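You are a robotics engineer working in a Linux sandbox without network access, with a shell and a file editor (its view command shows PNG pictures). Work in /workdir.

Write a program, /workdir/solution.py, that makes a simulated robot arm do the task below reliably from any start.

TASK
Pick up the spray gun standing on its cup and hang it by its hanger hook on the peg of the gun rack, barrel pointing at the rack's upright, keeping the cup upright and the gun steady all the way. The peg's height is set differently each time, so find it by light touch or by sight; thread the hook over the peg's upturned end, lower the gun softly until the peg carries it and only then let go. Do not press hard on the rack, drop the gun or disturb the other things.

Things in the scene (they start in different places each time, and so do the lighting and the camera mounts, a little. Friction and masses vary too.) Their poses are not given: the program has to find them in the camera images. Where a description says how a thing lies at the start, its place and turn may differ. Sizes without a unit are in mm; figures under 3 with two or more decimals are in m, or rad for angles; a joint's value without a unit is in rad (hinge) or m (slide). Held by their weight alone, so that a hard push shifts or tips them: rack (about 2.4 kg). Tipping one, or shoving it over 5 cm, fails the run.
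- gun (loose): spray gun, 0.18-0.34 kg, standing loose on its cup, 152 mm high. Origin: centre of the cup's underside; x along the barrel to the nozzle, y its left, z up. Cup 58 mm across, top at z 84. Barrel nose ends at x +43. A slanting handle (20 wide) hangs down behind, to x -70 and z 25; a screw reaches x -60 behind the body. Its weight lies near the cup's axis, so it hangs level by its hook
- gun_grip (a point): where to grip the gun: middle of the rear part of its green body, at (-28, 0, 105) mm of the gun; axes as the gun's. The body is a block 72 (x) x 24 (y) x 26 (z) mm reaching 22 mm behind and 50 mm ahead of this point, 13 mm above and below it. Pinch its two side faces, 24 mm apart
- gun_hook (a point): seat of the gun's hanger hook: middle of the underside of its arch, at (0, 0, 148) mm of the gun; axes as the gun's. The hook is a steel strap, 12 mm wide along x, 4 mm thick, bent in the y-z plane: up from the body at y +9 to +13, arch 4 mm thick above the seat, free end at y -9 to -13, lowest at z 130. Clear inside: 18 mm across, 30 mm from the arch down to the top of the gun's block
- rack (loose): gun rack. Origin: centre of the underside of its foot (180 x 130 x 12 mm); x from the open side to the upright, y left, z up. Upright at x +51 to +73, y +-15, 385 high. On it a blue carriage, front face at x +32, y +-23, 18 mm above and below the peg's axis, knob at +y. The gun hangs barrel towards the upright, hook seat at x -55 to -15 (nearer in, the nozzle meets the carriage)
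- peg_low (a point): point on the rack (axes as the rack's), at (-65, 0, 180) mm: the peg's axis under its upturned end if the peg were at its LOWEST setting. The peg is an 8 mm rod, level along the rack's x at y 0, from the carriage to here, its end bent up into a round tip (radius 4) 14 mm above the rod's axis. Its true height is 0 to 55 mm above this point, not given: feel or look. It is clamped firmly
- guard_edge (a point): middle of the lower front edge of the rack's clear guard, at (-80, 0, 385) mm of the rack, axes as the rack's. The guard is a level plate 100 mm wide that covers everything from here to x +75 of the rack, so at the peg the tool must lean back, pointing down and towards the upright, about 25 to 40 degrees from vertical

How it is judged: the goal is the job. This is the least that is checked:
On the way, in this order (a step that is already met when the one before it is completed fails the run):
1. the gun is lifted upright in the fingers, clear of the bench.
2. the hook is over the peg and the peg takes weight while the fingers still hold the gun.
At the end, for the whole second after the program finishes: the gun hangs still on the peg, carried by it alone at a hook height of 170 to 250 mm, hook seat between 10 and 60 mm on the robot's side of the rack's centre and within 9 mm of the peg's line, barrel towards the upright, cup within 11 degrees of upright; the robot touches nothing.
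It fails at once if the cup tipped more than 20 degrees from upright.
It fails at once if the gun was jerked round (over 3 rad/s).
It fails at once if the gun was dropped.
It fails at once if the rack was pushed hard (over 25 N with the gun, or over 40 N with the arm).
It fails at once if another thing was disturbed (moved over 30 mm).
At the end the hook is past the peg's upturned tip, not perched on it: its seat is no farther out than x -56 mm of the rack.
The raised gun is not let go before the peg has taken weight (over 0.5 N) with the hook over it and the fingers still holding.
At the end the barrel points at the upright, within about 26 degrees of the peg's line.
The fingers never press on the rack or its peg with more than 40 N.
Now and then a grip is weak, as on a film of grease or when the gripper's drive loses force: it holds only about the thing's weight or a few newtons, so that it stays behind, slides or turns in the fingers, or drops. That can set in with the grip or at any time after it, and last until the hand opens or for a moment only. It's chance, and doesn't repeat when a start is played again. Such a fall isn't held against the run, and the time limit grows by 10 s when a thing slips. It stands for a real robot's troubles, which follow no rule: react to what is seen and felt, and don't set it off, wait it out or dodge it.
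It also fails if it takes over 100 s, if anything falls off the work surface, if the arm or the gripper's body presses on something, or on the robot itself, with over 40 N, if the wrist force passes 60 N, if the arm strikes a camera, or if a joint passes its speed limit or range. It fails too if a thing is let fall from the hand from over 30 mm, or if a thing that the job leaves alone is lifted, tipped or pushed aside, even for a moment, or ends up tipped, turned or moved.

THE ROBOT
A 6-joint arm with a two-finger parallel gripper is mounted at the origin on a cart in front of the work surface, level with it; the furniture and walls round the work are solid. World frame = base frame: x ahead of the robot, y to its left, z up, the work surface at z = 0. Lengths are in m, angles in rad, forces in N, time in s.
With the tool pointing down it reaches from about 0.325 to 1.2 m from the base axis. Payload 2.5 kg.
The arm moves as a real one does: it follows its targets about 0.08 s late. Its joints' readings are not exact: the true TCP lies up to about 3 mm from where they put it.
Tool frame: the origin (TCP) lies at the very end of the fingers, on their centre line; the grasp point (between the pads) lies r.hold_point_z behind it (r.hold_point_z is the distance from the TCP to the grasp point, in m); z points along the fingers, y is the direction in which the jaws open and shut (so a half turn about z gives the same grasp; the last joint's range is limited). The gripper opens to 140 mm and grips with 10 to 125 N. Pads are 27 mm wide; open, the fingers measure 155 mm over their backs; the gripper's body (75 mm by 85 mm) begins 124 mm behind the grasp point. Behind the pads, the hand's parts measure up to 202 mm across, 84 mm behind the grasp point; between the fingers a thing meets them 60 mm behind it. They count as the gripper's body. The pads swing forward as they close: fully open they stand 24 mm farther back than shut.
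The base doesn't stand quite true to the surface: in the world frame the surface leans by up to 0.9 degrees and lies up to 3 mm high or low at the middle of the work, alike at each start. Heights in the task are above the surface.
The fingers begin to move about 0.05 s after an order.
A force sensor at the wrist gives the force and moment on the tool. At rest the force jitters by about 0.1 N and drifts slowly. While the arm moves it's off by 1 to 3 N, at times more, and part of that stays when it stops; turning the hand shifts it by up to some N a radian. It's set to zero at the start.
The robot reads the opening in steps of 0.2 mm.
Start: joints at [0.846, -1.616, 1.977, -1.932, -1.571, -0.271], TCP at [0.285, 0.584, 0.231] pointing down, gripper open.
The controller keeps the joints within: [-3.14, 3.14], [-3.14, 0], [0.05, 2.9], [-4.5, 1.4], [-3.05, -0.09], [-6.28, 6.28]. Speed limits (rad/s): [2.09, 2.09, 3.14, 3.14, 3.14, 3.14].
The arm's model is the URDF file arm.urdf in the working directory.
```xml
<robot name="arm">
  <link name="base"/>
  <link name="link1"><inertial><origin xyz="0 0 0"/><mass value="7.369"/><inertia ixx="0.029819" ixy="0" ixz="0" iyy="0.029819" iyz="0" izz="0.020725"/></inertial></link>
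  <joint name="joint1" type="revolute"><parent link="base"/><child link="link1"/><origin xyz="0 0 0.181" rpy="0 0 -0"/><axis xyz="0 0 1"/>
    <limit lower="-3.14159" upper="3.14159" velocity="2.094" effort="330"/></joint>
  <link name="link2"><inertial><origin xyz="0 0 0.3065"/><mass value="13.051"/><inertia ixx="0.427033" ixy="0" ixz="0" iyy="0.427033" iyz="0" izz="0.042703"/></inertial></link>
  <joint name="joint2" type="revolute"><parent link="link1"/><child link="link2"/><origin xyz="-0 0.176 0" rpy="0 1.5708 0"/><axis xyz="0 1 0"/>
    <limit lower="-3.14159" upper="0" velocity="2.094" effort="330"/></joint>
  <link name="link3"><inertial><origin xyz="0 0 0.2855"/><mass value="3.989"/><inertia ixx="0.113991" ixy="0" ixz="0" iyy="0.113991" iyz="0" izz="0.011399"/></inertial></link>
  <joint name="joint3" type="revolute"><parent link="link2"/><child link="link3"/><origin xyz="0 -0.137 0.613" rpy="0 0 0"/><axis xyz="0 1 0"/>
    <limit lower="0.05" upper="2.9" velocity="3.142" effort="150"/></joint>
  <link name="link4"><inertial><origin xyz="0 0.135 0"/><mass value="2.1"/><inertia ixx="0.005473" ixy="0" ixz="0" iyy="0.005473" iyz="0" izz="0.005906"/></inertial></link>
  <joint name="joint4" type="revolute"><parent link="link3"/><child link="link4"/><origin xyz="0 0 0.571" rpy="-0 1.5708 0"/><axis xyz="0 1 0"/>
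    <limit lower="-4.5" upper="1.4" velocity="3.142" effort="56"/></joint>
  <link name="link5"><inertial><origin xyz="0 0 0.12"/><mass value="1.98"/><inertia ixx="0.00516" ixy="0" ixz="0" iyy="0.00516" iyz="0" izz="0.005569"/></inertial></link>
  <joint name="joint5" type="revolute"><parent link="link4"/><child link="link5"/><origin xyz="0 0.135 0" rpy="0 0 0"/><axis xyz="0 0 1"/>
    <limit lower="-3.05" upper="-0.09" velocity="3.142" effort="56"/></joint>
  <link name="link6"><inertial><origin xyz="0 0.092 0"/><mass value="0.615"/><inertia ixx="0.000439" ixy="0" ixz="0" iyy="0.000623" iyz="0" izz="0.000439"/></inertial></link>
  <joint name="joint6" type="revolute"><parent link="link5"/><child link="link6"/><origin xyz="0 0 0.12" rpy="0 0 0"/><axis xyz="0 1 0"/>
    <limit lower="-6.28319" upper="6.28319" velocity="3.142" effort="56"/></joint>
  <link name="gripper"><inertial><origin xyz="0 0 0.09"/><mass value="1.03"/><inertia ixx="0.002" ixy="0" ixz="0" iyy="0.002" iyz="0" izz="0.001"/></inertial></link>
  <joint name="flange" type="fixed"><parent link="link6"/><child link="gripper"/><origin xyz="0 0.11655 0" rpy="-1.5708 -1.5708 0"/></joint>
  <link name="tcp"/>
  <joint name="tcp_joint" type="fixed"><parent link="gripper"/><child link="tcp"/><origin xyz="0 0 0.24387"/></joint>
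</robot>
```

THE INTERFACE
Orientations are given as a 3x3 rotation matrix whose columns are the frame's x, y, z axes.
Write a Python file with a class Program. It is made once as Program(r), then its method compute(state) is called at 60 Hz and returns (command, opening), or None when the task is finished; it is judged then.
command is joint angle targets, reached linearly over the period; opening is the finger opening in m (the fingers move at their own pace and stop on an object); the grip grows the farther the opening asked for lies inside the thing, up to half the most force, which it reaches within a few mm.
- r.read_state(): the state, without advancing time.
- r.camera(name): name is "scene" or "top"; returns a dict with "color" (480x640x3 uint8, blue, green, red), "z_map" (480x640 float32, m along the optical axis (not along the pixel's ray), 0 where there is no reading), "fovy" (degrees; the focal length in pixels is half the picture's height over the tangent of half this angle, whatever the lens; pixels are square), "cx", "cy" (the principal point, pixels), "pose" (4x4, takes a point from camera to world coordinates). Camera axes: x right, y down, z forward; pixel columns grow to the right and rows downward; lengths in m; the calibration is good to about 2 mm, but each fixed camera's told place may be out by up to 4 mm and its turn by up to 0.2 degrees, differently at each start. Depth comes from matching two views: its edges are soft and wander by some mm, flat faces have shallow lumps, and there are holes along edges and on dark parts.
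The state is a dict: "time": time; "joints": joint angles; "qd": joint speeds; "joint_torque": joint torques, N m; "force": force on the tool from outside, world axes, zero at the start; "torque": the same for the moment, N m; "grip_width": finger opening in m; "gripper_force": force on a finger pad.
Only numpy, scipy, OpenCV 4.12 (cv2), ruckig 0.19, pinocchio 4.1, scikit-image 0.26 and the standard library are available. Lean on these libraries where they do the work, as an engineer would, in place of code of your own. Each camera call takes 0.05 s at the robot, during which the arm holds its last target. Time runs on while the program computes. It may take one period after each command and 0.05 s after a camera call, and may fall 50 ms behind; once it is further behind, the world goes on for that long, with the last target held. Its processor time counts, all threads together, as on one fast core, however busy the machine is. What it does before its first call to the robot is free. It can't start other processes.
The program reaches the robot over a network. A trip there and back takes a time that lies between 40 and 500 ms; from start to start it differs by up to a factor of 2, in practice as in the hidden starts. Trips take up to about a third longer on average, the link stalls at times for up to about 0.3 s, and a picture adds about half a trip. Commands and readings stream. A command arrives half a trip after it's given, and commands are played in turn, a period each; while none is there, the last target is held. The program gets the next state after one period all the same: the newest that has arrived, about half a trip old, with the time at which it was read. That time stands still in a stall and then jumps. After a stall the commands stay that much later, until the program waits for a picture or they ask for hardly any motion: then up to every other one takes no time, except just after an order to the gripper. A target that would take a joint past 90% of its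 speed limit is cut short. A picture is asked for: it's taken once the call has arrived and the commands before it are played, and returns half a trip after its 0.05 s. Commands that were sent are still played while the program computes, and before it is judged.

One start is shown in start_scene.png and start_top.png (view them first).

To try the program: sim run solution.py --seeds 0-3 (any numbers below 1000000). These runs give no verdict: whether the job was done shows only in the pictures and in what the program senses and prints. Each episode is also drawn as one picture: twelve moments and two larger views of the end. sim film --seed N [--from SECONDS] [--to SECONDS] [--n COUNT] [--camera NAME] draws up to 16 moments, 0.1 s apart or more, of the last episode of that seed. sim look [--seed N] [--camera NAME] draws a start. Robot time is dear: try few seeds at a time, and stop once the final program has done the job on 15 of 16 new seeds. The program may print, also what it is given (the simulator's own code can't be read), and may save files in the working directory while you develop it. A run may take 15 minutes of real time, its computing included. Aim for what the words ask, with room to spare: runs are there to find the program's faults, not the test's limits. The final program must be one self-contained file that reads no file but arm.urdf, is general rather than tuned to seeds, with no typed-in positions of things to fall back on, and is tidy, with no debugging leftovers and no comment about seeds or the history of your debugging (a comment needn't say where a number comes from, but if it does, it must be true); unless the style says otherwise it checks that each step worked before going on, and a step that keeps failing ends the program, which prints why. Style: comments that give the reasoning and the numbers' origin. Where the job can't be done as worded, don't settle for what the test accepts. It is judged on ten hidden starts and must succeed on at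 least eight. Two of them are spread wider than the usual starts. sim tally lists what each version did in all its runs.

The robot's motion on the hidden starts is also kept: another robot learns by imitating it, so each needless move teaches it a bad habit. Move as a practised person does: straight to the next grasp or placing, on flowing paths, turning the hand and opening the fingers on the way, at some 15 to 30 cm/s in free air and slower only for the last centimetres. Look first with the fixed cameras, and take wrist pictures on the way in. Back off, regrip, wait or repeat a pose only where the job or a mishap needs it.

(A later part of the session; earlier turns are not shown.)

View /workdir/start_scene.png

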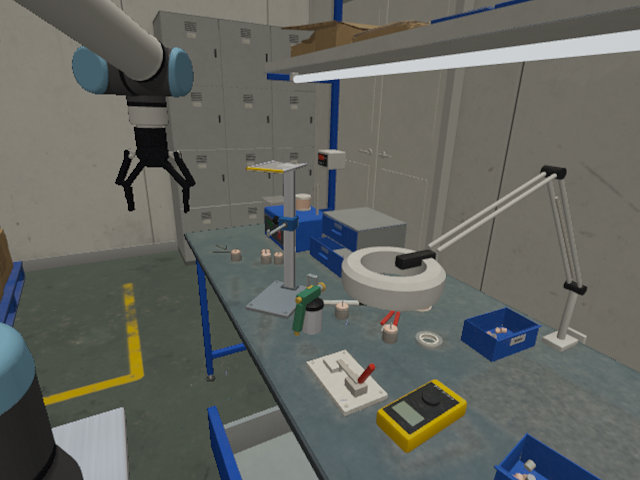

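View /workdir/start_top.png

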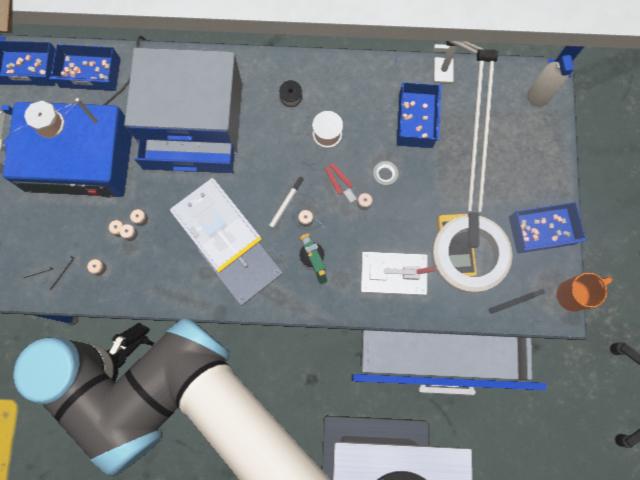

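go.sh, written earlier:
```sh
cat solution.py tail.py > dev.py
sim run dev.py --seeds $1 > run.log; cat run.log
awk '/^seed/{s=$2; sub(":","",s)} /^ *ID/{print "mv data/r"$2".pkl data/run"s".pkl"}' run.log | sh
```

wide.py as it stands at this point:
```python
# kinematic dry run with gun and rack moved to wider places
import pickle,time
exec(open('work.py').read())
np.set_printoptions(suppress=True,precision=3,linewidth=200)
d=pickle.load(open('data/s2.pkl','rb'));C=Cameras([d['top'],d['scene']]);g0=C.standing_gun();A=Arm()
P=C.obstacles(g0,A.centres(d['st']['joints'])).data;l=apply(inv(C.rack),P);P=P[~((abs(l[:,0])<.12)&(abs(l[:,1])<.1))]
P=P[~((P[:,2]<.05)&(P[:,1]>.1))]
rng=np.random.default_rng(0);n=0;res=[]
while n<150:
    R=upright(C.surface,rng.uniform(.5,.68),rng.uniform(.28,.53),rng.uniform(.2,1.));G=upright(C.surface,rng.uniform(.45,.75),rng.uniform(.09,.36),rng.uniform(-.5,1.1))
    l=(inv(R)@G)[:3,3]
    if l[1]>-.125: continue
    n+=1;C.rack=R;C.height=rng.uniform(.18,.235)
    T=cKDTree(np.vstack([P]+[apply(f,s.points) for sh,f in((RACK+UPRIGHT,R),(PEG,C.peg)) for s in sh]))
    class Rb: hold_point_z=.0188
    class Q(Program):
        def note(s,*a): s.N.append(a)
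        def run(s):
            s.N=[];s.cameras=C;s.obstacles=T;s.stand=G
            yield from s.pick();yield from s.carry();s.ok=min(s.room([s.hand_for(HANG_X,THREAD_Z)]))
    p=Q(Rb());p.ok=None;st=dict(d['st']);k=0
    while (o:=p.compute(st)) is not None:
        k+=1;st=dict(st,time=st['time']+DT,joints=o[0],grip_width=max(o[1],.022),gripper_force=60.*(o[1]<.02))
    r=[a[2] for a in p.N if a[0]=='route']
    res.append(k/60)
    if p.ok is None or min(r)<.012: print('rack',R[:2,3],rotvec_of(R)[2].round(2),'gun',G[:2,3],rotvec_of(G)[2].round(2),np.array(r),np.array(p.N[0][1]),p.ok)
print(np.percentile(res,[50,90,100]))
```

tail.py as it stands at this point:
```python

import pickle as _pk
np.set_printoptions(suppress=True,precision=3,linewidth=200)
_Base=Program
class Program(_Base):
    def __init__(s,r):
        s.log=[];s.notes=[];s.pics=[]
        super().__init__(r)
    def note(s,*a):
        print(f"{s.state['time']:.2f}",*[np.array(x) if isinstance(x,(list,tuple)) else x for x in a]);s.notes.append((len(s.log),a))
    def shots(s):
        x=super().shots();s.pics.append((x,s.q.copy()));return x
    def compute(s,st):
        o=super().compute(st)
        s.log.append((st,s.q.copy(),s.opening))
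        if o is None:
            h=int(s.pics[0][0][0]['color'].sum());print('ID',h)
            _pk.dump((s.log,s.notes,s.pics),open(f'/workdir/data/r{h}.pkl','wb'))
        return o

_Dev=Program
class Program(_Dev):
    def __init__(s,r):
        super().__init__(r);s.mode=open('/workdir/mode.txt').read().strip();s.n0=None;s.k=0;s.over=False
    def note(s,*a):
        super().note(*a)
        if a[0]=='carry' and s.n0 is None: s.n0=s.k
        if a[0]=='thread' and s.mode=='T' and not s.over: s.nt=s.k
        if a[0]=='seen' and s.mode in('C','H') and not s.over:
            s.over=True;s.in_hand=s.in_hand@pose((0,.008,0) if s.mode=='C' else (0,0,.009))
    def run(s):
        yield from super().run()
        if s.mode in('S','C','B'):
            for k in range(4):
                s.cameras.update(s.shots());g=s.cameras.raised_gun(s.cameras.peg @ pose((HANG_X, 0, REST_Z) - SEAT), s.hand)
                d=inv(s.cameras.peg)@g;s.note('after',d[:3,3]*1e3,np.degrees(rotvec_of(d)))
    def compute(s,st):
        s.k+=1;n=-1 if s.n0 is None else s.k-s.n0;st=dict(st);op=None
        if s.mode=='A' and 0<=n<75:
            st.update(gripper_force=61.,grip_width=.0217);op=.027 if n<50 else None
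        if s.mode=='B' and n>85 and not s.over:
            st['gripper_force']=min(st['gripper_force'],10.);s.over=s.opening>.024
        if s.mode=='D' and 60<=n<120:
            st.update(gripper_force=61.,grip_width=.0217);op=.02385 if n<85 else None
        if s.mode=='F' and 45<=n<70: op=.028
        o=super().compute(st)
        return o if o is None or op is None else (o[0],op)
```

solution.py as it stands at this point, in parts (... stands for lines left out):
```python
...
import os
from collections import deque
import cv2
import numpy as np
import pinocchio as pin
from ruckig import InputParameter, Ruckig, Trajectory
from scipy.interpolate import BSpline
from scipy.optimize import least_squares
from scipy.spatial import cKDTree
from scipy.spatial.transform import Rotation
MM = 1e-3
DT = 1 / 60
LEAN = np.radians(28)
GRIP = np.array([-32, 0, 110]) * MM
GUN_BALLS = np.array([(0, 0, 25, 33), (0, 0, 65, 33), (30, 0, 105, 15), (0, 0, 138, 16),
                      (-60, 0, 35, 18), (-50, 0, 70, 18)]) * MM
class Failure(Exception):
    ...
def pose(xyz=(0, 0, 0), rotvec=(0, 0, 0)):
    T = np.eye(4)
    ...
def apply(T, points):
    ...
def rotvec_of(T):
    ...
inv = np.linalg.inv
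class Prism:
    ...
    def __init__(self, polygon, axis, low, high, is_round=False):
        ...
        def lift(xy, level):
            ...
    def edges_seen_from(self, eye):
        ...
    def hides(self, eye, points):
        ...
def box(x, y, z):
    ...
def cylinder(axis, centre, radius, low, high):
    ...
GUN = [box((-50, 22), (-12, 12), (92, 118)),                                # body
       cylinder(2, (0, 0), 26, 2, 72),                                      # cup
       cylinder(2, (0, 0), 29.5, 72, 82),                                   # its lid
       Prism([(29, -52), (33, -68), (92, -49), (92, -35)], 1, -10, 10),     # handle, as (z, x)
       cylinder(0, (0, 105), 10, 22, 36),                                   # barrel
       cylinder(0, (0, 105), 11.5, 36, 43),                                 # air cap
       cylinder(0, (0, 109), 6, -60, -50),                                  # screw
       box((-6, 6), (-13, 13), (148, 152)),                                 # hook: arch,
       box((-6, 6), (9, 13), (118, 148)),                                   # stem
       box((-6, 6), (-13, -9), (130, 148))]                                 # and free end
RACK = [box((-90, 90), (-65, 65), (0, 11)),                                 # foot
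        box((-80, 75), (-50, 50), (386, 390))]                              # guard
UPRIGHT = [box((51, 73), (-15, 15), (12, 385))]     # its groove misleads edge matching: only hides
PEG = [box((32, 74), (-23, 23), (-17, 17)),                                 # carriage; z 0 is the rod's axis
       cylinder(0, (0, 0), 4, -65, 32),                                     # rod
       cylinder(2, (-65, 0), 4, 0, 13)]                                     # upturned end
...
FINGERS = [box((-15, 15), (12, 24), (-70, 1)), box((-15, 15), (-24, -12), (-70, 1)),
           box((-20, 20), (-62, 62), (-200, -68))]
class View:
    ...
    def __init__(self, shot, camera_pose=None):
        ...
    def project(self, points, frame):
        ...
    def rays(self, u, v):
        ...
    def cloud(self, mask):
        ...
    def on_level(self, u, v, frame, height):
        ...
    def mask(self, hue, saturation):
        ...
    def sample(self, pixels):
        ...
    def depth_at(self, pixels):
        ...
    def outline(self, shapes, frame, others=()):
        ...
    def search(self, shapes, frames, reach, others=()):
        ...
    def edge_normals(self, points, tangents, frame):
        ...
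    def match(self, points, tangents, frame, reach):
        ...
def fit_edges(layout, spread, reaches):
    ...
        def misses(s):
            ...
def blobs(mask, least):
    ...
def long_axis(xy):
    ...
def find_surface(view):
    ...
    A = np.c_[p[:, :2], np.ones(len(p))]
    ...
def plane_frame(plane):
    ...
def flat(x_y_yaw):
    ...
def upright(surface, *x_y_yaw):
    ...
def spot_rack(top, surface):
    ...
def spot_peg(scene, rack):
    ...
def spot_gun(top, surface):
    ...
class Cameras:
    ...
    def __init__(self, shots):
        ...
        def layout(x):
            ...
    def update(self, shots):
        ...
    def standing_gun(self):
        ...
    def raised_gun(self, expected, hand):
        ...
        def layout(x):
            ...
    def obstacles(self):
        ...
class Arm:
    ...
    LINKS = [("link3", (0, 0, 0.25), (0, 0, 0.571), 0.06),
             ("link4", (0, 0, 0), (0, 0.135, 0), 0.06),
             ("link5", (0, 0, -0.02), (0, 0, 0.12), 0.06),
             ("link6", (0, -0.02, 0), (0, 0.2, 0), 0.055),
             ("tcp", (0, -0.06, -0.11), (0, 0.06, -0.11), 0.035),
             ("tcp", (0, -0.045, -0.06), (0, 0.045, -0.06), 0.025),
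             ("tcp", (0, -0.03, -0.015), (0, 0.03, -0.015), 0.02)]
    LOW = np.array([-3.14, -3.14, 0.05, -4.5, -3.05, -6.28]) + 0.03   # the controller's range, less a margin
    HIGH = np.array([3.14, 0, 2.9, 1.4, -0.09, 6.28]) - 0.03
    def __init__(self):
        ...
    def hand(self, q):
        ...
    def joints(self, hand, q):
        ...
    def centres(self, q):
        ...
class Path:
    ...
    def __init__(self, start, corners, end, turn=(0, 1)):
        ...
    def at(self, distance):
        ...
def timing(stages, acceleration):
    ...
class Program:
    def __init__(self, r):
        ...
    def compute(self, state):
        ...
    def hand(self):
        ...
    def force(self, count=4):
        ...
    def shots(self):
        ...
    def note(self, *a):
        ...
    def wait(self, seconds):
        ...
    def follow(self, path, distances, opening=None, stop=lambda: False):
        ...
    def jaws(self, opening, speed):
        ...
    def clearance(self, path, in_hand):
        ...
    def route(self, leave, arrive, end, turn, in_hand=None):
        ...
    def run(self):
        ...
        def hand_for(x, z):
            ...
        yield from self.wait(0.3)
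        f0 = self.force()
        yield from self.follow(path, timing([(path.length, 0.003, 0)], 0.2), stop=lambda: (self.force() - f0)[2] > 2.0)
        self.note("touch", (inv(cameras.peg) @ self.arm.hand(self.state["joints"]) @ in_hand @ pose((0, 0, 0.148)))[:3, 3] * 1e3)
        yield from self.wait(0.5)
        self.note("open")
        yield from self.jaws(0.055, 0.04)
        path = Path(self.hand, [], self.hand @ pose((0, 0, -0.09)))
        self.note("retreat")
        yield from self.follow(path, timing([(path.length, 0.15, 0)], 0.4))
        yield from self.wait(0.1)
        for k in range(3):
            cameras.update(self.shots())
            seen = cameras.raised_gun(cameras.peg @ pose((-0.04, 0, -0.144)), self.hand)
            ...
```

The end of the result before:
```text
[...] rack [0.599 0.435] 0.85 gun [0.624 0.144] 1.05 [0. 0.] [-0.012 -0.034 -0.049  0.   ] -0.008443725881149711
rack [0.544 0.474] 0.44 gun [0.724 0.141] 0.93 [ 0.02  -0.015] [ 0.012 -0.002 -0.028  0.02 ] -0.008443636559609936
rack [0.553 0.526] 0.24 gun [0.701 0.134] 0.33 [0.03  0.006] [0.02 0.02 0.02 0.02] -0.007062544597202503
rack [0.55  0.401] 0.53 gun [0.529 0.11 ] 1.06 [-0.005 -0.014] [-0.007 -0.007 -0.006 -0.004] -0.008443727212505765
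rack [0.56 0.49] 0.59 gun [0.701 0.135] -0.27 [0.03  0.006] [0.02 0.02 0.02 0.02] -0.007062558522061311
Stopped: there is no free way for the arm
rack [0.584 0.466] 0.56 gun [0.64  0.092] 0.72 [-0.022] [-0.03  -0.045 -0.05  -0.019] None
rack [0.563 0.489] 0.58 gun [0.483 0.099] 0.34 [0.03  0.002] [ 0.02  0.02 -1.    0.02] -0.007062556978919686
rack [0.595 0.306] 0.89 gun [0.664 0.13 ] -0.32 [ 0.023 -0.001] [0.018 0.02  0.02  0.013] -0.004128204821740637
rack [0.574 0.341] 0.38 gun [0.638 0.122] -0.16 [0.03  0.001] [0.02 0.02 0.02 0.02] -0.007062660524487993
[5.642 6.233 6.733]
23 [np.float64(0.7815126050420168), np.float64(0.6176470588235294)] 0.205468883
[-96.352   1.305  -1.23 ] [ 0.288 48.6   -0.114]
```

```bash
cd /workdir; python3 - <<'E'
s=open('/workdir/work.py').read()
def rep(a,b):
    global s
    assert s.count(a)==1,(s.count(a),a);s=s.replace(a,b)
def between(a,b,new):
    global s
    i=s.index(a);j=s.index(b,i);s=s[:i]+new+s[j:]
rep("The rack is what stands in the way, so the choice is of one corner, out in front of it.","The choice is of one more corner: to either side of the straight line, or out in front of\n        the rack, which is what mostly stands in the way.")
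between("        corners = [a + share","        paths = [","""        side = np.cross(b - a, (0, 0, 1))
        side /= np.linalg.norm(side) + 1e-9
        offsets = [d * side for d in (-0.12, -0.08, -0.04, 0.04, 0.08, 0.12)]
        offsets += [-d * self.cameras.rack[:3, 0] for d in (0.06, 0.12, 0.17, 0.22)]
        corners = [a + share * (b - a) + offset for offset in offsets for share in (0.25, 0.55, 0.85)]
""")
open('/workdir/work.py','w').write(s)
s=open('wide.py').read()
s=s.replace("        def note(s,*a): s.N.append(a)\n","""        def note(s,*a): s.N.append(a)
        def follow(s,path,*a,**k):
            q=s.q;best=(1,);ld=s.opening<.02;rad=np.r_[A.radii,GUN_BALLS[:,3]]
            for t in np.linspace(0,1,22):
                h=path.at(t*path.length);q=A.joints(h,q);c=A.centres(q)
                if ld:c=np.vstack([c,apply(h@s.in_hand,GUN_BALLS[:,:3])])
                dd,ii=T.query(c);dd=dd-rad[:len(c)];j=dd.argmin()
                if dd[j]<best[0]:best=(round(dd[j],3),ld,round(t,2),j//5,T.data[ii[j]])
            if best[0]<.005:print('   ',*best)
            return (yield from super().follow(path,*a,**k))
""").replace("min(r)<.012","min(r)<.005").replace(",p.ok)",")")
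open('wide.py','w').write(s)
E
OMP_NUM_THREADS=1 python3 wide.py
```

```text
Stopped: there is no free way for the arm
rack [0.609 0.462] 0.63 gun [0.731 0.31 ] -0.5 [-0.039] [-0.043 -0.053 -0.037 -0.052]
Stopped: there is no free way for the arm
rack [0.505 0.311] 0.74 gun [0.644 0.256] 0.11 [-0.023] [-0.046 -0.028 -0.012 -0.047]
    -0.002 False 1.0 2 [0.476 0.371 0.386]
    -0.002 True 0.0 2 [0.476 0.371 0.386]
rack [0.541 0.436] 0.27 gun [0.7   0.303] -0.12 [-0.002 -0.002] [-0.009 -0.021 -0.015 -0.002]
    -0.015 True 0.0 7 [0.679 0.085 0.037]
rack [0.575 0.464] 0.77 gun [0.73  0.121] 0.67 [ 0.016 -0.015] [ 0.012 -0.008 -0.028  0.016]
    0.0 True 0.0 7 [0.677 0.081 0.034]
rack [0.548 0.415] 0.55 gun [0.729 0.101] 0.67 [0.012 0.   ] [-0.001 -0.025 -0.044  0.012]
    -0.015 True 0.0 7 [0.681 0.096 0.036]
rack [0.535 0.424] 0.68 gun [0.739 0.11 ] 0.3 [ 0.026 -0.015] [0.016 0.02  0.017 0.014]
    -0.015 True 0.0 7 [0.673 0.1   0.036]
rack [0.532 0.377] 0.25 gun [0.668 0.114] 0.13 [ 0.03  -0.015] [0.02 0.02 0.02 0.02]
Stopped: there is no free way for the arm
rack [0.628 0.395] 0.61 gun [0.687 0.115] 0.43 [ 0.022 -0.016] [0.02  0.012 0.005 0.02 ]
    0.002 False 0.9 3 [0.516 0.443 0.382]
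    0.0 True 0.19 3 [0.521 0.437 0.382]
rack [0.587 0.483] 0.68 gun [0.647 0.337] -0.4 [0.002 0.   ] [-0.007  0.006  0.002 -0.014]
    -0.004 False 1.0 3 [ 0.528 -0.018  0.314]
    -0.01 True 0.0 7 [0.605 0.092 0.018]
rack [0.623 0.486] 0.92 gun [0.625 0.101] 0.64 [-0.004 -0.01 ] [-0.01  -0.02  -0.019 -0.004]
    -0.003 True 0.0 7 [0.661 0.097 0.029]
rack [0.666 0.318] 0.67 gun [0.659 0.127] 0.0 [ 0.03  -0.003] [0.02 0.02 0.02 0.02]
    -0.003 False 1.0 3 [ 0.55  -0.016  0.31 ]
    -0.003 True 0.0 3 [ 0.55  -0.016  0.31 ]
rack [0.546 0.298] 0.21 gun [0.624 0.142] 1.06 [-0.003 -0.003] [-0.015 -0.037 -0.048 -0.003]
Stopped: there is no free way for the arm
rack [0.531 0.424] 0.63 gun [0.652 0.295] -0.32 [-0.027] [-0.049 -0.035 -0.016 -0.051]
rack [0.552 0.337] 0.76 gun [0.659 0.143] 1.05 [0.005 0.005] [-0.008 -0.034 -0.05   0.005]
    0.002 False 1.0 3 [ 0.59  -0.034  0.314]
    -0.011 True 0.0 7 [0.686 0.099 0.028]
rack [0.602 0.526] 0.54 gun [0.703 0.112] 0.9 [ 0.002 -0.011] [-0.011 -0.036 -0.044  0.002]
    -0.005 False 0.9 4 [0.503 0.31  0.221]
    0.003 True 0.19 4 [0.507 0.312 0.219]
rack [0.533 0.34 ] 0.79 gun [0.608 0.215] -0.14 [-0.005  0.003] [ 0.004  0.006  0.003 -0.005]
    0.0 True 0.0 7 [0.686 0.099 0.028]
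rack [0.648 0.323] 0.88 gun [0.717 0.11 ] -0.48 [0.019 0.   ] [0.02  0.02  0.02  0.018]
    -0.003 True 0.0 7 [0.658 0.095 0.034]
rack [0.569 0.323] 0.81 gun [0.706 0.126] 0.33 [ 0.03  -0.003] [0.02 0.02 0.02 0.02]
    -0.007 True 0.0 7 [0.664 0.086 0.035]
rack [0.536 0.289] 0.99 gun [0.695 0.123] 0.86 [ 0.006 -0.007] [-0.006 -0.032 -0.051  0.006]
    -0.014 True 0.0 7 [0.661 0.089 0.034]
rack [0.545 0.473] 0.81 gun [0.704 0.127] 0.7 [ 0.02  -0.014] [ 0.008 -0.014 -0.029  0.02 ]
    -0.001 False 1.0 3 [ 0.507 -0.025  0.314]
    -0.001 True 0.0 3 [ 0.507 -0.025  0.314]
rack [0.559 0.464] 0.88 gun [0.547 0.132] 1.09 [-0.001 -0.001] [-0.008 -0.019 -0.018 -0.001]
Stopped: there is no free way for the arm
rack [0.644 0.488] 0.81 gun [0.523 0.097] 0.55 [ 0.03  -0.023] [0.02 0.02 0.02 0.02]
    -0.001 False 0.9 3 [0.495 0.315 0.383]
    -0.005 True 0.19 3 [0.497 0.314 0.385]
rack [0.532 0.399] 0.67 gun [0.681 0.344] 0.38 [-0.001 -0.005] [-0.018 -0.008  0.013 -0.019]
    -0.003 True 0.0 7 [0.564 0.085 0.023]
rack [0.634 0.413] 0.86 gun [0.619 0.123] 0.53 [ 0.026 -0.003] [0.02 0.02 0.02 0.02]
    -0.006 False 0.9 4 [0.608 0.348 0.23 ]
    -0.005 True 0.19 3 [0.586 0.292 0.384]
rack [0.628 0.366] 0.72 gun [0.731 0.275] 0.09 [-0.006 -0.005] [-0.013  0.01   0.005 -0.025]
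Stopped: there is no free way for the arm
rack [0.562 0.453] 0.99 gun [0.661 0.335] -0.48 [-0.031] [-0.041 -0.039 -0.03  -0.037]
Stopped: there is no free way for the arm
rack [0.677 0.469] 0.68 gun [0.612 0.093] 0.75 [-0.022] [-0.027 -0.038 -0.032 -0.019]
    -0.007 True 0.0 7 [0.656 0.089 0.02 ]
rack [0.519 0.417] 0.5 gun [0.632 0.095] -0.24 [ 0.03  -0.007] [0.02 0.02 0.02 0.02]
Stopped: there is no free way for the arm
rack [0.5   0.502] 0.47 gun [0.635 0.343] -0.4 [-0.035] [-0.036 -0.046 -0.025 -0.026]
Stopped: there is no free way for the arm
rack [0.595 0.443] 0.83 gun [0.538 0.105] -0.12 [ 0.03  -0.018] [0.02 0.02 0.02 0.02]
    -0.011 False 0.38 3 [0.417 0.36  0.382]
    -0.011 True 0.05 2 [0.476 0.282 0.385]
rack [0.513 0.367] 0.65 gun [0.743 0.302] 0.27 [-0.011 -0.011] [-0.018 -0.013 -0.008 -0.022]
Stopped: there is no free way for the arm
rack [0.525 0.479] 0.32 gun [0.552 0.094] 0.99 [-0.024] [-0.024 -0.024 -1.    -0.021]
Stopped: there is no free way for the arm
rack [0.525 0.3  ] 0.57 gun [0.543 0.091] 0.33 [ 0.03  -0.032] [0.02 0.02 0.02 0.02]
    -0.013 True 0.0 7 [0.605 0.092 0.018]
rack [0.525 0.482] 0.47 gun [0.618 0.105] 0.38 [ 0.029 -0.013] [0.02 0.02 0.02 0.02]
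    0.004 False 1.0 3 [ 0.574 -0.022  0.311]
    -0.002 True 0.05 7 [0.673 0.1   0.036]
rack [0.675 0.346] 0.73 gun [0.678 0.13 ] 0.89 [ 0.004 -0.002] [-0.008 -0.033 -0.052  0.004]
    -0.011 False 1.0 3 [ 0.557 -0.02   0.314]
    -0.011 True 0.0 3 [ 0.557 -0.02   0.314]
rack [0.67  0.442] 0.49 gun [0.626 0.133] 1.09 [-0.011 -0.011] [-0.023 -0.046 -0.05  -0.011]
    -0.006 True 0.0 7 [0.514 0.085 0.015]
rack [0.535 0.524] 0.66 gun [0.489 0.091] 0.15 [ 0.03  -0.006] [ 0.02  0.02 -1.    0.02]
Stopped: there is no free way for the arm
rack [0.596 0.45 ] 0.32 gun [0.545 0.104] 1.09 [-0.023] [-0.028 -0.031 -0.03  -0.021]
Stopped: there is no free way for the arm
rack [0.622 0.351] 0.31 gun [0.508 0.094] 0.6 [ 0.03  -0.019] [0.02 0.02 0.02 0.02]
    0.0 False 1.0 3 [ 0.55  -0.016  0.31 ]
    0.0 True 0.0 3 [ 0.55  -0.016  0.31 ]
rack [0.599 0.435] 0.85 gun [0.624 0.144] 1.05 [0. 0.] [-0.012 -0.034 -0.049  0.   ]
    -0.015 True 0.0 7 [0.685 0.093 0.036]
rack [0.544 0.474] 0.44 gun [0.724 0.141] 0.93 [ 0.02  -0.015] [ 0.012 -0.002 -0.028  0.02 ]
    -0.005 False 0.95 3 [ 0.5   -0.029  0.31 ]
    -0.014 True 0.0 7 [0.535 0.094 0.015]
rack [0.55  0.401] 0.53 gun [0.529 0.11 ] 1.06 [-0.005 -0.014] [-0.007 -0.007 -0.006 -0.004]
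Stopped: there is no free way for the arm
rack [0.584 0.466] 0.56 gun [0.64  0.092] 0.72 [-0.022] [-0.03  -0.045 -0.05  -0.019]
    0.002 True 0.0 7 [0.514 0.085 0.015]
rack [0.563 0.489] 0.58 gun [0.483 0.099] 0.34 [0.03  0.002] [ 0.02  0.02 -1.    0.02]
    -0.001 True 0.05 7 [0.673 0.1   0.036]
rack [0.595 0.306] 0.89 gun [0.664 0.13 ] -0.32 [ 0.023 -0.001] [0.018 0.02  0.02  0.013]
    0.001 True 0.0 7 [0.661 0.097 0.029]
rack [0.574 0.341] 0.38 gun [0.638 0.122] -0.16 [0.03  0.001] [0.02 0.02 0.02 0.02]
[5.675 6.233 6.75 ]
```

```bash
cd /workdir; python3 - <<'E'
s=open('/workdir/work.py').read()
def rep(a,b):
    global s
    assert s.count(a)==1,(s.count(a),a);s=s.replace(a,b)
rep("best_cost, best, least = np.inf, None, -1","best_cost, best, best_gaps = np.inf, None, None")
rep("best_cost, best, least = cost, path, gaps.min()","best_cost, best, best_gaps = cost, path, gaps")
rep("best.length, least)","best.length, best_gaps.min())")
rep("        if least < -0.015:  # the balls are about this much larger than the parts\n","        # The balls are up to 2 cm larger than the parts, and where the arm stands now it fits.\n        if best_gaps.min() < min(-0.02, best_gaps[0]):\n")
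rep('''        # Fast moves upset the force reading by up to 4 N; 15 N is a real collision.
        rest = self.force()
        if (yield from self.follow(path, TRAVEL, [(-0.02, 1, 0.07)], OPEN,
                                   lambda: np.linalg.norm(self.force() - rest) > 15)):
''','''        if (yield from self.follow(path, TRAVEL, [(-0.02, 1, 0.07)], OPEN, self.has_collided)):
''')
rep('''    def seat(self, q):''','''    def has_collided(self):
        """The gun's weight and the error of a fast move together stay under 8 N."""
        return np.linalg.norm(self.force()) > 15

    def seat(self, q):''')
rep('''            if not (yield from self.follow(path, CARRY, [(0, 0.01, 0.05)], stop=self.is_weak)):
                return
''','''            if not (yield from self.follow(path, CARRY, [(0, 0.01, 0.05)],
                                           stop=lambda: self.is_weak() or self.has_collided())):
                return
''')
rep('''            if self.is_weak():
                break
''','''            if self.has_collided():
                raise Mishap("the arm or the gun met something on the way to the rack")
            if self.is_weak():
                break
''')
open('/workdir/work.py','w').write(s)
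s=open('tail.py').read()
s=s.replace("        if s.mode=='F'","        if s.mode=='T' and 0<=s.k-getattr(s,'nt',1e9)-112<7: op=.0240;s.over=True\n        if s.mode=='F'").replace("n<85 else","n<72 else")
open('tail.py','w').write(s)
E
F="route|grasps|approach|close|retreat|open$|drawn| ID|look$|printed"; for m in T:25 D:26 F:27; do echo ${m%:*} > mode.txt; echo == $m; bash go.sh ${m#*:} | grep -vE "$F"; done; ls -t pics | head -3
```

```text
== T:25
seed 25: ran (14.85 s, 0.26 s of it while the program computed)
  peaks (forces smoothed over 0.04 s; joint_speed as a share of its limit): {'wrist_N': 18.3, 'joint_speed': 0.39}
    0.00 rack [0.6   0.302 0.18 ] [0.701 0.837] [-0.57  -3.791  0.   ]
    0.00 gun [ 0.514  0.178 -0.002] [0.403 0.831]
    4.96 carry
    6.22 seen [-0.711  0.702 -1.955] [-0.004  1.207  0.861] [0.785 0.615]
    7.57 thread
    9.90 stop -0.038697031505013905 0.017640506024789365 [-51.287   0.152  20.603] [-0.116  0.085 -0.057] False
    10.53 touch [-37.589  -0.797  19.766] [-38.697   0.     17.641] [-3.279 -0.945 20.941]
    12.03 hang [-28.138   0.084   2.319] [0.055 3.279 0.02 ] [0.588 0.681]
    The gun hangs on the peg.
1 run
== D:26
seed 26: ran (9.9 s, 0.33 s of it while the program computed)
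  peaks (forces smoothed over 0.04 s; joint_speed as a share of its limit): {'wrist_N': 6.58, 'joint_speed': 0.49}
    0.00 rack [0.567 0.418 0.208] [0.742 0.773] [-1.321  0.615 -0.   ]
    0.00 gun [ 0.483  0.195 -0.001] [0.582 0.886]
    4.64 carry
    6.24 seen [-0.214  5.3   -8.266] [ 0.021 21.89   0.429] [0.854 0.625]
    Mishap: the gun has slipped far in the fingers
    Stopped: the path leaves the arm's reach
1 run
== F:27
seed 27: ran (26.45 s, 0.24 s of it while the program computed)
  peaks (forces smoothed over 0.04 s; joint_speed as a share of its limit): {'wrist_N': 4.6, 'joint_speed': 0.45}
    0.00 rack [0.578 0.404 0.193] [0.752 0.673] [-2.13  -0.597  0.   ]
    0.00 gun [0.683 0.05  0.003] [0.336 0.759]
    5.66 carry
    Mishap: the grip gave way while carrying
    9.21 gun [0.644 0.141 0.002] [0.758 0.293]
    14.22 carry
    16.95 seen [-2.806  0.494 -4.03 ] [-0.47   0.797  0.185] [0.843 0.763]
    18.28 thread
    22.06 touch [-38.007   0.009   3.008] [-38.   0.   3.] [-0.747 -0.059  2.223]
    22.12 load [-38.   0.   3.] [-0.564  0.026  2.06 ]
    23.62 hang [-38.075  -0.077   3.814] [ 0.372 -0.912  0.   ] [0.805 0.752]
    The gun hangs on the peg.
1 run
film_40_27.png
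film_39_26.png
film_38_25.png
```

```bash
cd /workdir; python3 - <<'E'
s=open('/workdir/work.py').read()
def rep(a,b):
    global s
    assert s.count(a)==1,(s.count(a),a);s=s.replace(a,b)
rep('''            lean = np.arccos(-self.in_hand[2, 2])
            if np.linalg.norm((pads - GRIP)[::2]) > 0.016 or not 22 < np.degrees(lean) < 45:
''','''            lean = np.arccos(-self.in_hand[2, 2])
            level = self.hand_for(LOOK_X, THREAD_Z)
            # It can still be hung if the pads' middle has not passed far over the body's edge, and
            # the hand that levels it fits under the guard and is within reach.
            if (np.linalg.norm((pads - GRIP)[::2]) > 0.02 or not 23 < np.degrees(lean) < 55
                    or self.room([level])[0] < -0.01):
''')
rep("Path(self.hand, [], self.hand_for(LOOK_X, THREAD_Z)), 0.05)","Path(self.hand, [], level), 0.05)")
rep('''        end = pose((0, 0, -7 * MM)) @ self.stand @ inv(self.in_hand)
''','''        # A gun that has turned in the fingers may be out of reach level. It is then stood on its
        # cup's front rim, from where it sinks back as the fingers open.
        rim = np.array([29, 0, 0]) * MM
        for tilt in np.radians([0, 5, 10, 15]):
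            end = pose((0, 0, -7 * MM)) @ self.stand @ pose(rim, (0, tilt, 0)) @ pose(-rim) @ inv(self.in_hand)
            if self.room([pose((0, 0, 0.08)) @ end, end, end @ pose((0, 0, -RETREAT))]).min() > -1:
                break
''')
rep("self.hand @ pose((0, 0, -0.09))","self.hand @ pose((0, 0, -RETREAT))")
rep("ROOM = 0.03 ","RETREAT = 0.09               # back along the fingers, which uncovers the gun to both cameras\nROOM = 0.03 ")
open('/workdir/work.py','w').write(s)
E
F="route|grasps|approach|close|retreat|open$|drawn| ID|look$|printed"; for m in D:26; do echo ${m%:*} > mode.txt; echo == $m; bash go.sh ${m#*:} | grep -vE "$F"; done; cat work.py | sed -n 1,110p
```

View /workdir/pics/film_40_27.png

```text
== D:26
seed 26: ran (17.26 s, 0.34 s of it while the program computed)
  peaks (forces smoothed over 0.04 s; joint_speed as a share of its limit): {'wrist_N': 4.69, 'joint_speed': 0.43}
    0.00 rack [0.567 0.418 0.208] [0.742 0.773] [-1.321  0.615 -0.   ]
    0.00 gun [ 0.483  0.195 -0.001] [0.582 0.886]
    4.57 carry
    6.17 seen [-0.178  5.311 -8.323] [ 0.018 21.93   0.352] [0.854 0.64 ]
    8.30 seen [ 0.311 -0.721  0.714] [ 0.063  0.434 -0.192] [0.777 0.705]
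    9.46 thread
    13.02 touch [-38.11    0.019   3.117] [-38.      0.      3.001] [-0.496 -0.35   2.841]
    14.52 hang [-36.863   0.      3.141] [ 0.029 -0.208  0.083] [0.84  0.724]
    The gun hangs on the peg.
1 run
"""Hang the spray gun on the rack's peg."""
import os
from collections import deque

import cv2
import numpy as np
import pinocchio as pin
from scipy.interpolate import BSpline
from scipy.optimize import least_squares
from scipy.spatial import cKDTree
from scipy.spatial.transform import Rotation

MM = 1e-3
DT = 1 / 60

# The pads' middle goes 5 mm above the task's grip point: on the point itself the leaning pads'
# lower corner (23 mm below their middle) would scrape the cup's lid.
GRIP = np.array([-28, 0, 110]) * MM
SEAT = np.array([0, 0, 148]) * MM
# The tool leans back from the grasp on, since it must at the peg (25 to 40 degrees). The first
# of these that leaves the arm room is taken; a small lean keeps the wrist away from the base.
LEANS = np.radians([28, 34, 40, 25])

# Places of the hook's seat, from the peg's axis at the rack's centre.
LOOK_X = -130 * MM   # the nose (43 ahead of the seat) stays 18 mm short of the peg's tip (-69)
HANG_X = -38 * MM    # middle of the allowed -55 to -15, with a little more room for the fingers
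THREAD_Z = 21 * MM   # puts the opening (30 deep) round the tip (-4 to at most +18), 3 to 5 mm spare
REST_Z = 4 * MM      # on top of the 8 mm rod

OPEN = 52 * MM       # 14 mm to spare on each side of the 24 mm body
SHUT = 16 * MM       # 8 mm inside the body gives the full grip, 61 N on a pad as measured
EMPTY = 19 * MM      # with the gun between them the fingers read 21.7 mm or more
FIRM = 35.0          # N on a pad; a failing drive was seen to leave about 10

# The rod is lit from above and looks higher than it is: on average the hook touched it this much
# lower than the cameras said.
SIGHT_BIAS = 2.1 * MM

# Contact force grows by about 4.5 N/mm on the peg and 10 N/mm on the bench (measured), and an
# order to stop takes effect some 0.4 s late: feeling at this speed ends at about 8 and 17 N.
CREEP = 4 * MM
TOUCH = 1.3          # N: below the lightest gun's weight, several times the noise of a slow move
BUMP = 4.0           # N sideways: the 2.4 kg rack starts to slide or tip at about 10
GRIP_CHANGE = 1.5    # N: a pad's force keeps within 0.5 while the gun sits still; slips moved it 3 or more
TRIES = 4

TRAVEL, CARRY = 0.28, 0.22   # m/s in free air, empty and with the gun
ACCELERATION = 0.7           # m/s^2, along the path and in bends
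TURN_RATE = 0.9              # rad/s; the gun may take 3
RETREAT = 0.09               # back along the fingers, which uncovers the gun to both cameras
ROOM = 0.03                  # wanted between the arm and things
NEAR, FAR = 0.33, 1.2        # the arm's reach: things beyond it do not matter
GOOD_FIT = 0.55              # share of the gun's edges found; true fits give 0.7 to 0.9


class Failure(Exception):
    """The job cannot go on; the text says why."""


class Mishap(Exception):
    """The gun is not where it should be in the fingers; it has to be picked up afresh."""


# ---------------------------------------------------------------- poses

def pose(xyz=(0, 0, 0), rotvec=(0, 0, 0)):
    T = np.eye(4)
    T[:3, :3] = cv2.Rodrigues(np.array(rotvec, float))[0]
    T[:3, 3] = xyz
    return T


def apply(T, points):
    return np.asarray(points) @ T[:3, :3].T + T[:3, 3]


def rotvec_of(T):
    return Rotation.from_matrix(T[:3, :3]).as_rotvec()


inv = np.linalg.inv


# ---------------------------------------------------------------- shapes

class Prism:
    """A convex polygon (mm, anticlockwise about `axis`) drawn out along that axis.

    Holds its faces, for visibility, and points along its edges, for matching.
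    """

    def __init__(self, polygon, axis, low, high, is_round=False):
        polygon = np.array(polygon, float)
        n = len(polygon)

        def lift(xy, level):
            return np.roll(np.c_[np.full(len(xy), level), xy], axis, axis=1)

        side = np.roll(polygon, -1, 0) - polygon
        outward = np.c_[side[:, 1], -side[:, 0]] / np.linalg.norm(side, axis=1)[:, None]
        bottom, top = lift(polygon, low) * MM, lift(polygon, high) * MM
        self.normals = np.vstack([lift(outward, 0), -np.eye(3)[axis], np.eye(3)[axis]])
        self.offsets = (self.normals * np.vstack([bottom, bottom[0], top[0]])).sum(1)
        rows = []
        for i in range(n):
            j = (i + 1) % n
            for a, b, faces, smooth in ((bottom[i], bottom[j], (i, n), False),
                                        (top[i], top[j], (i, n + 1), False),
                                        (bottom[j], top[j], (i, j), is_round)):
                length = np.linalg.norm(b - a)
```

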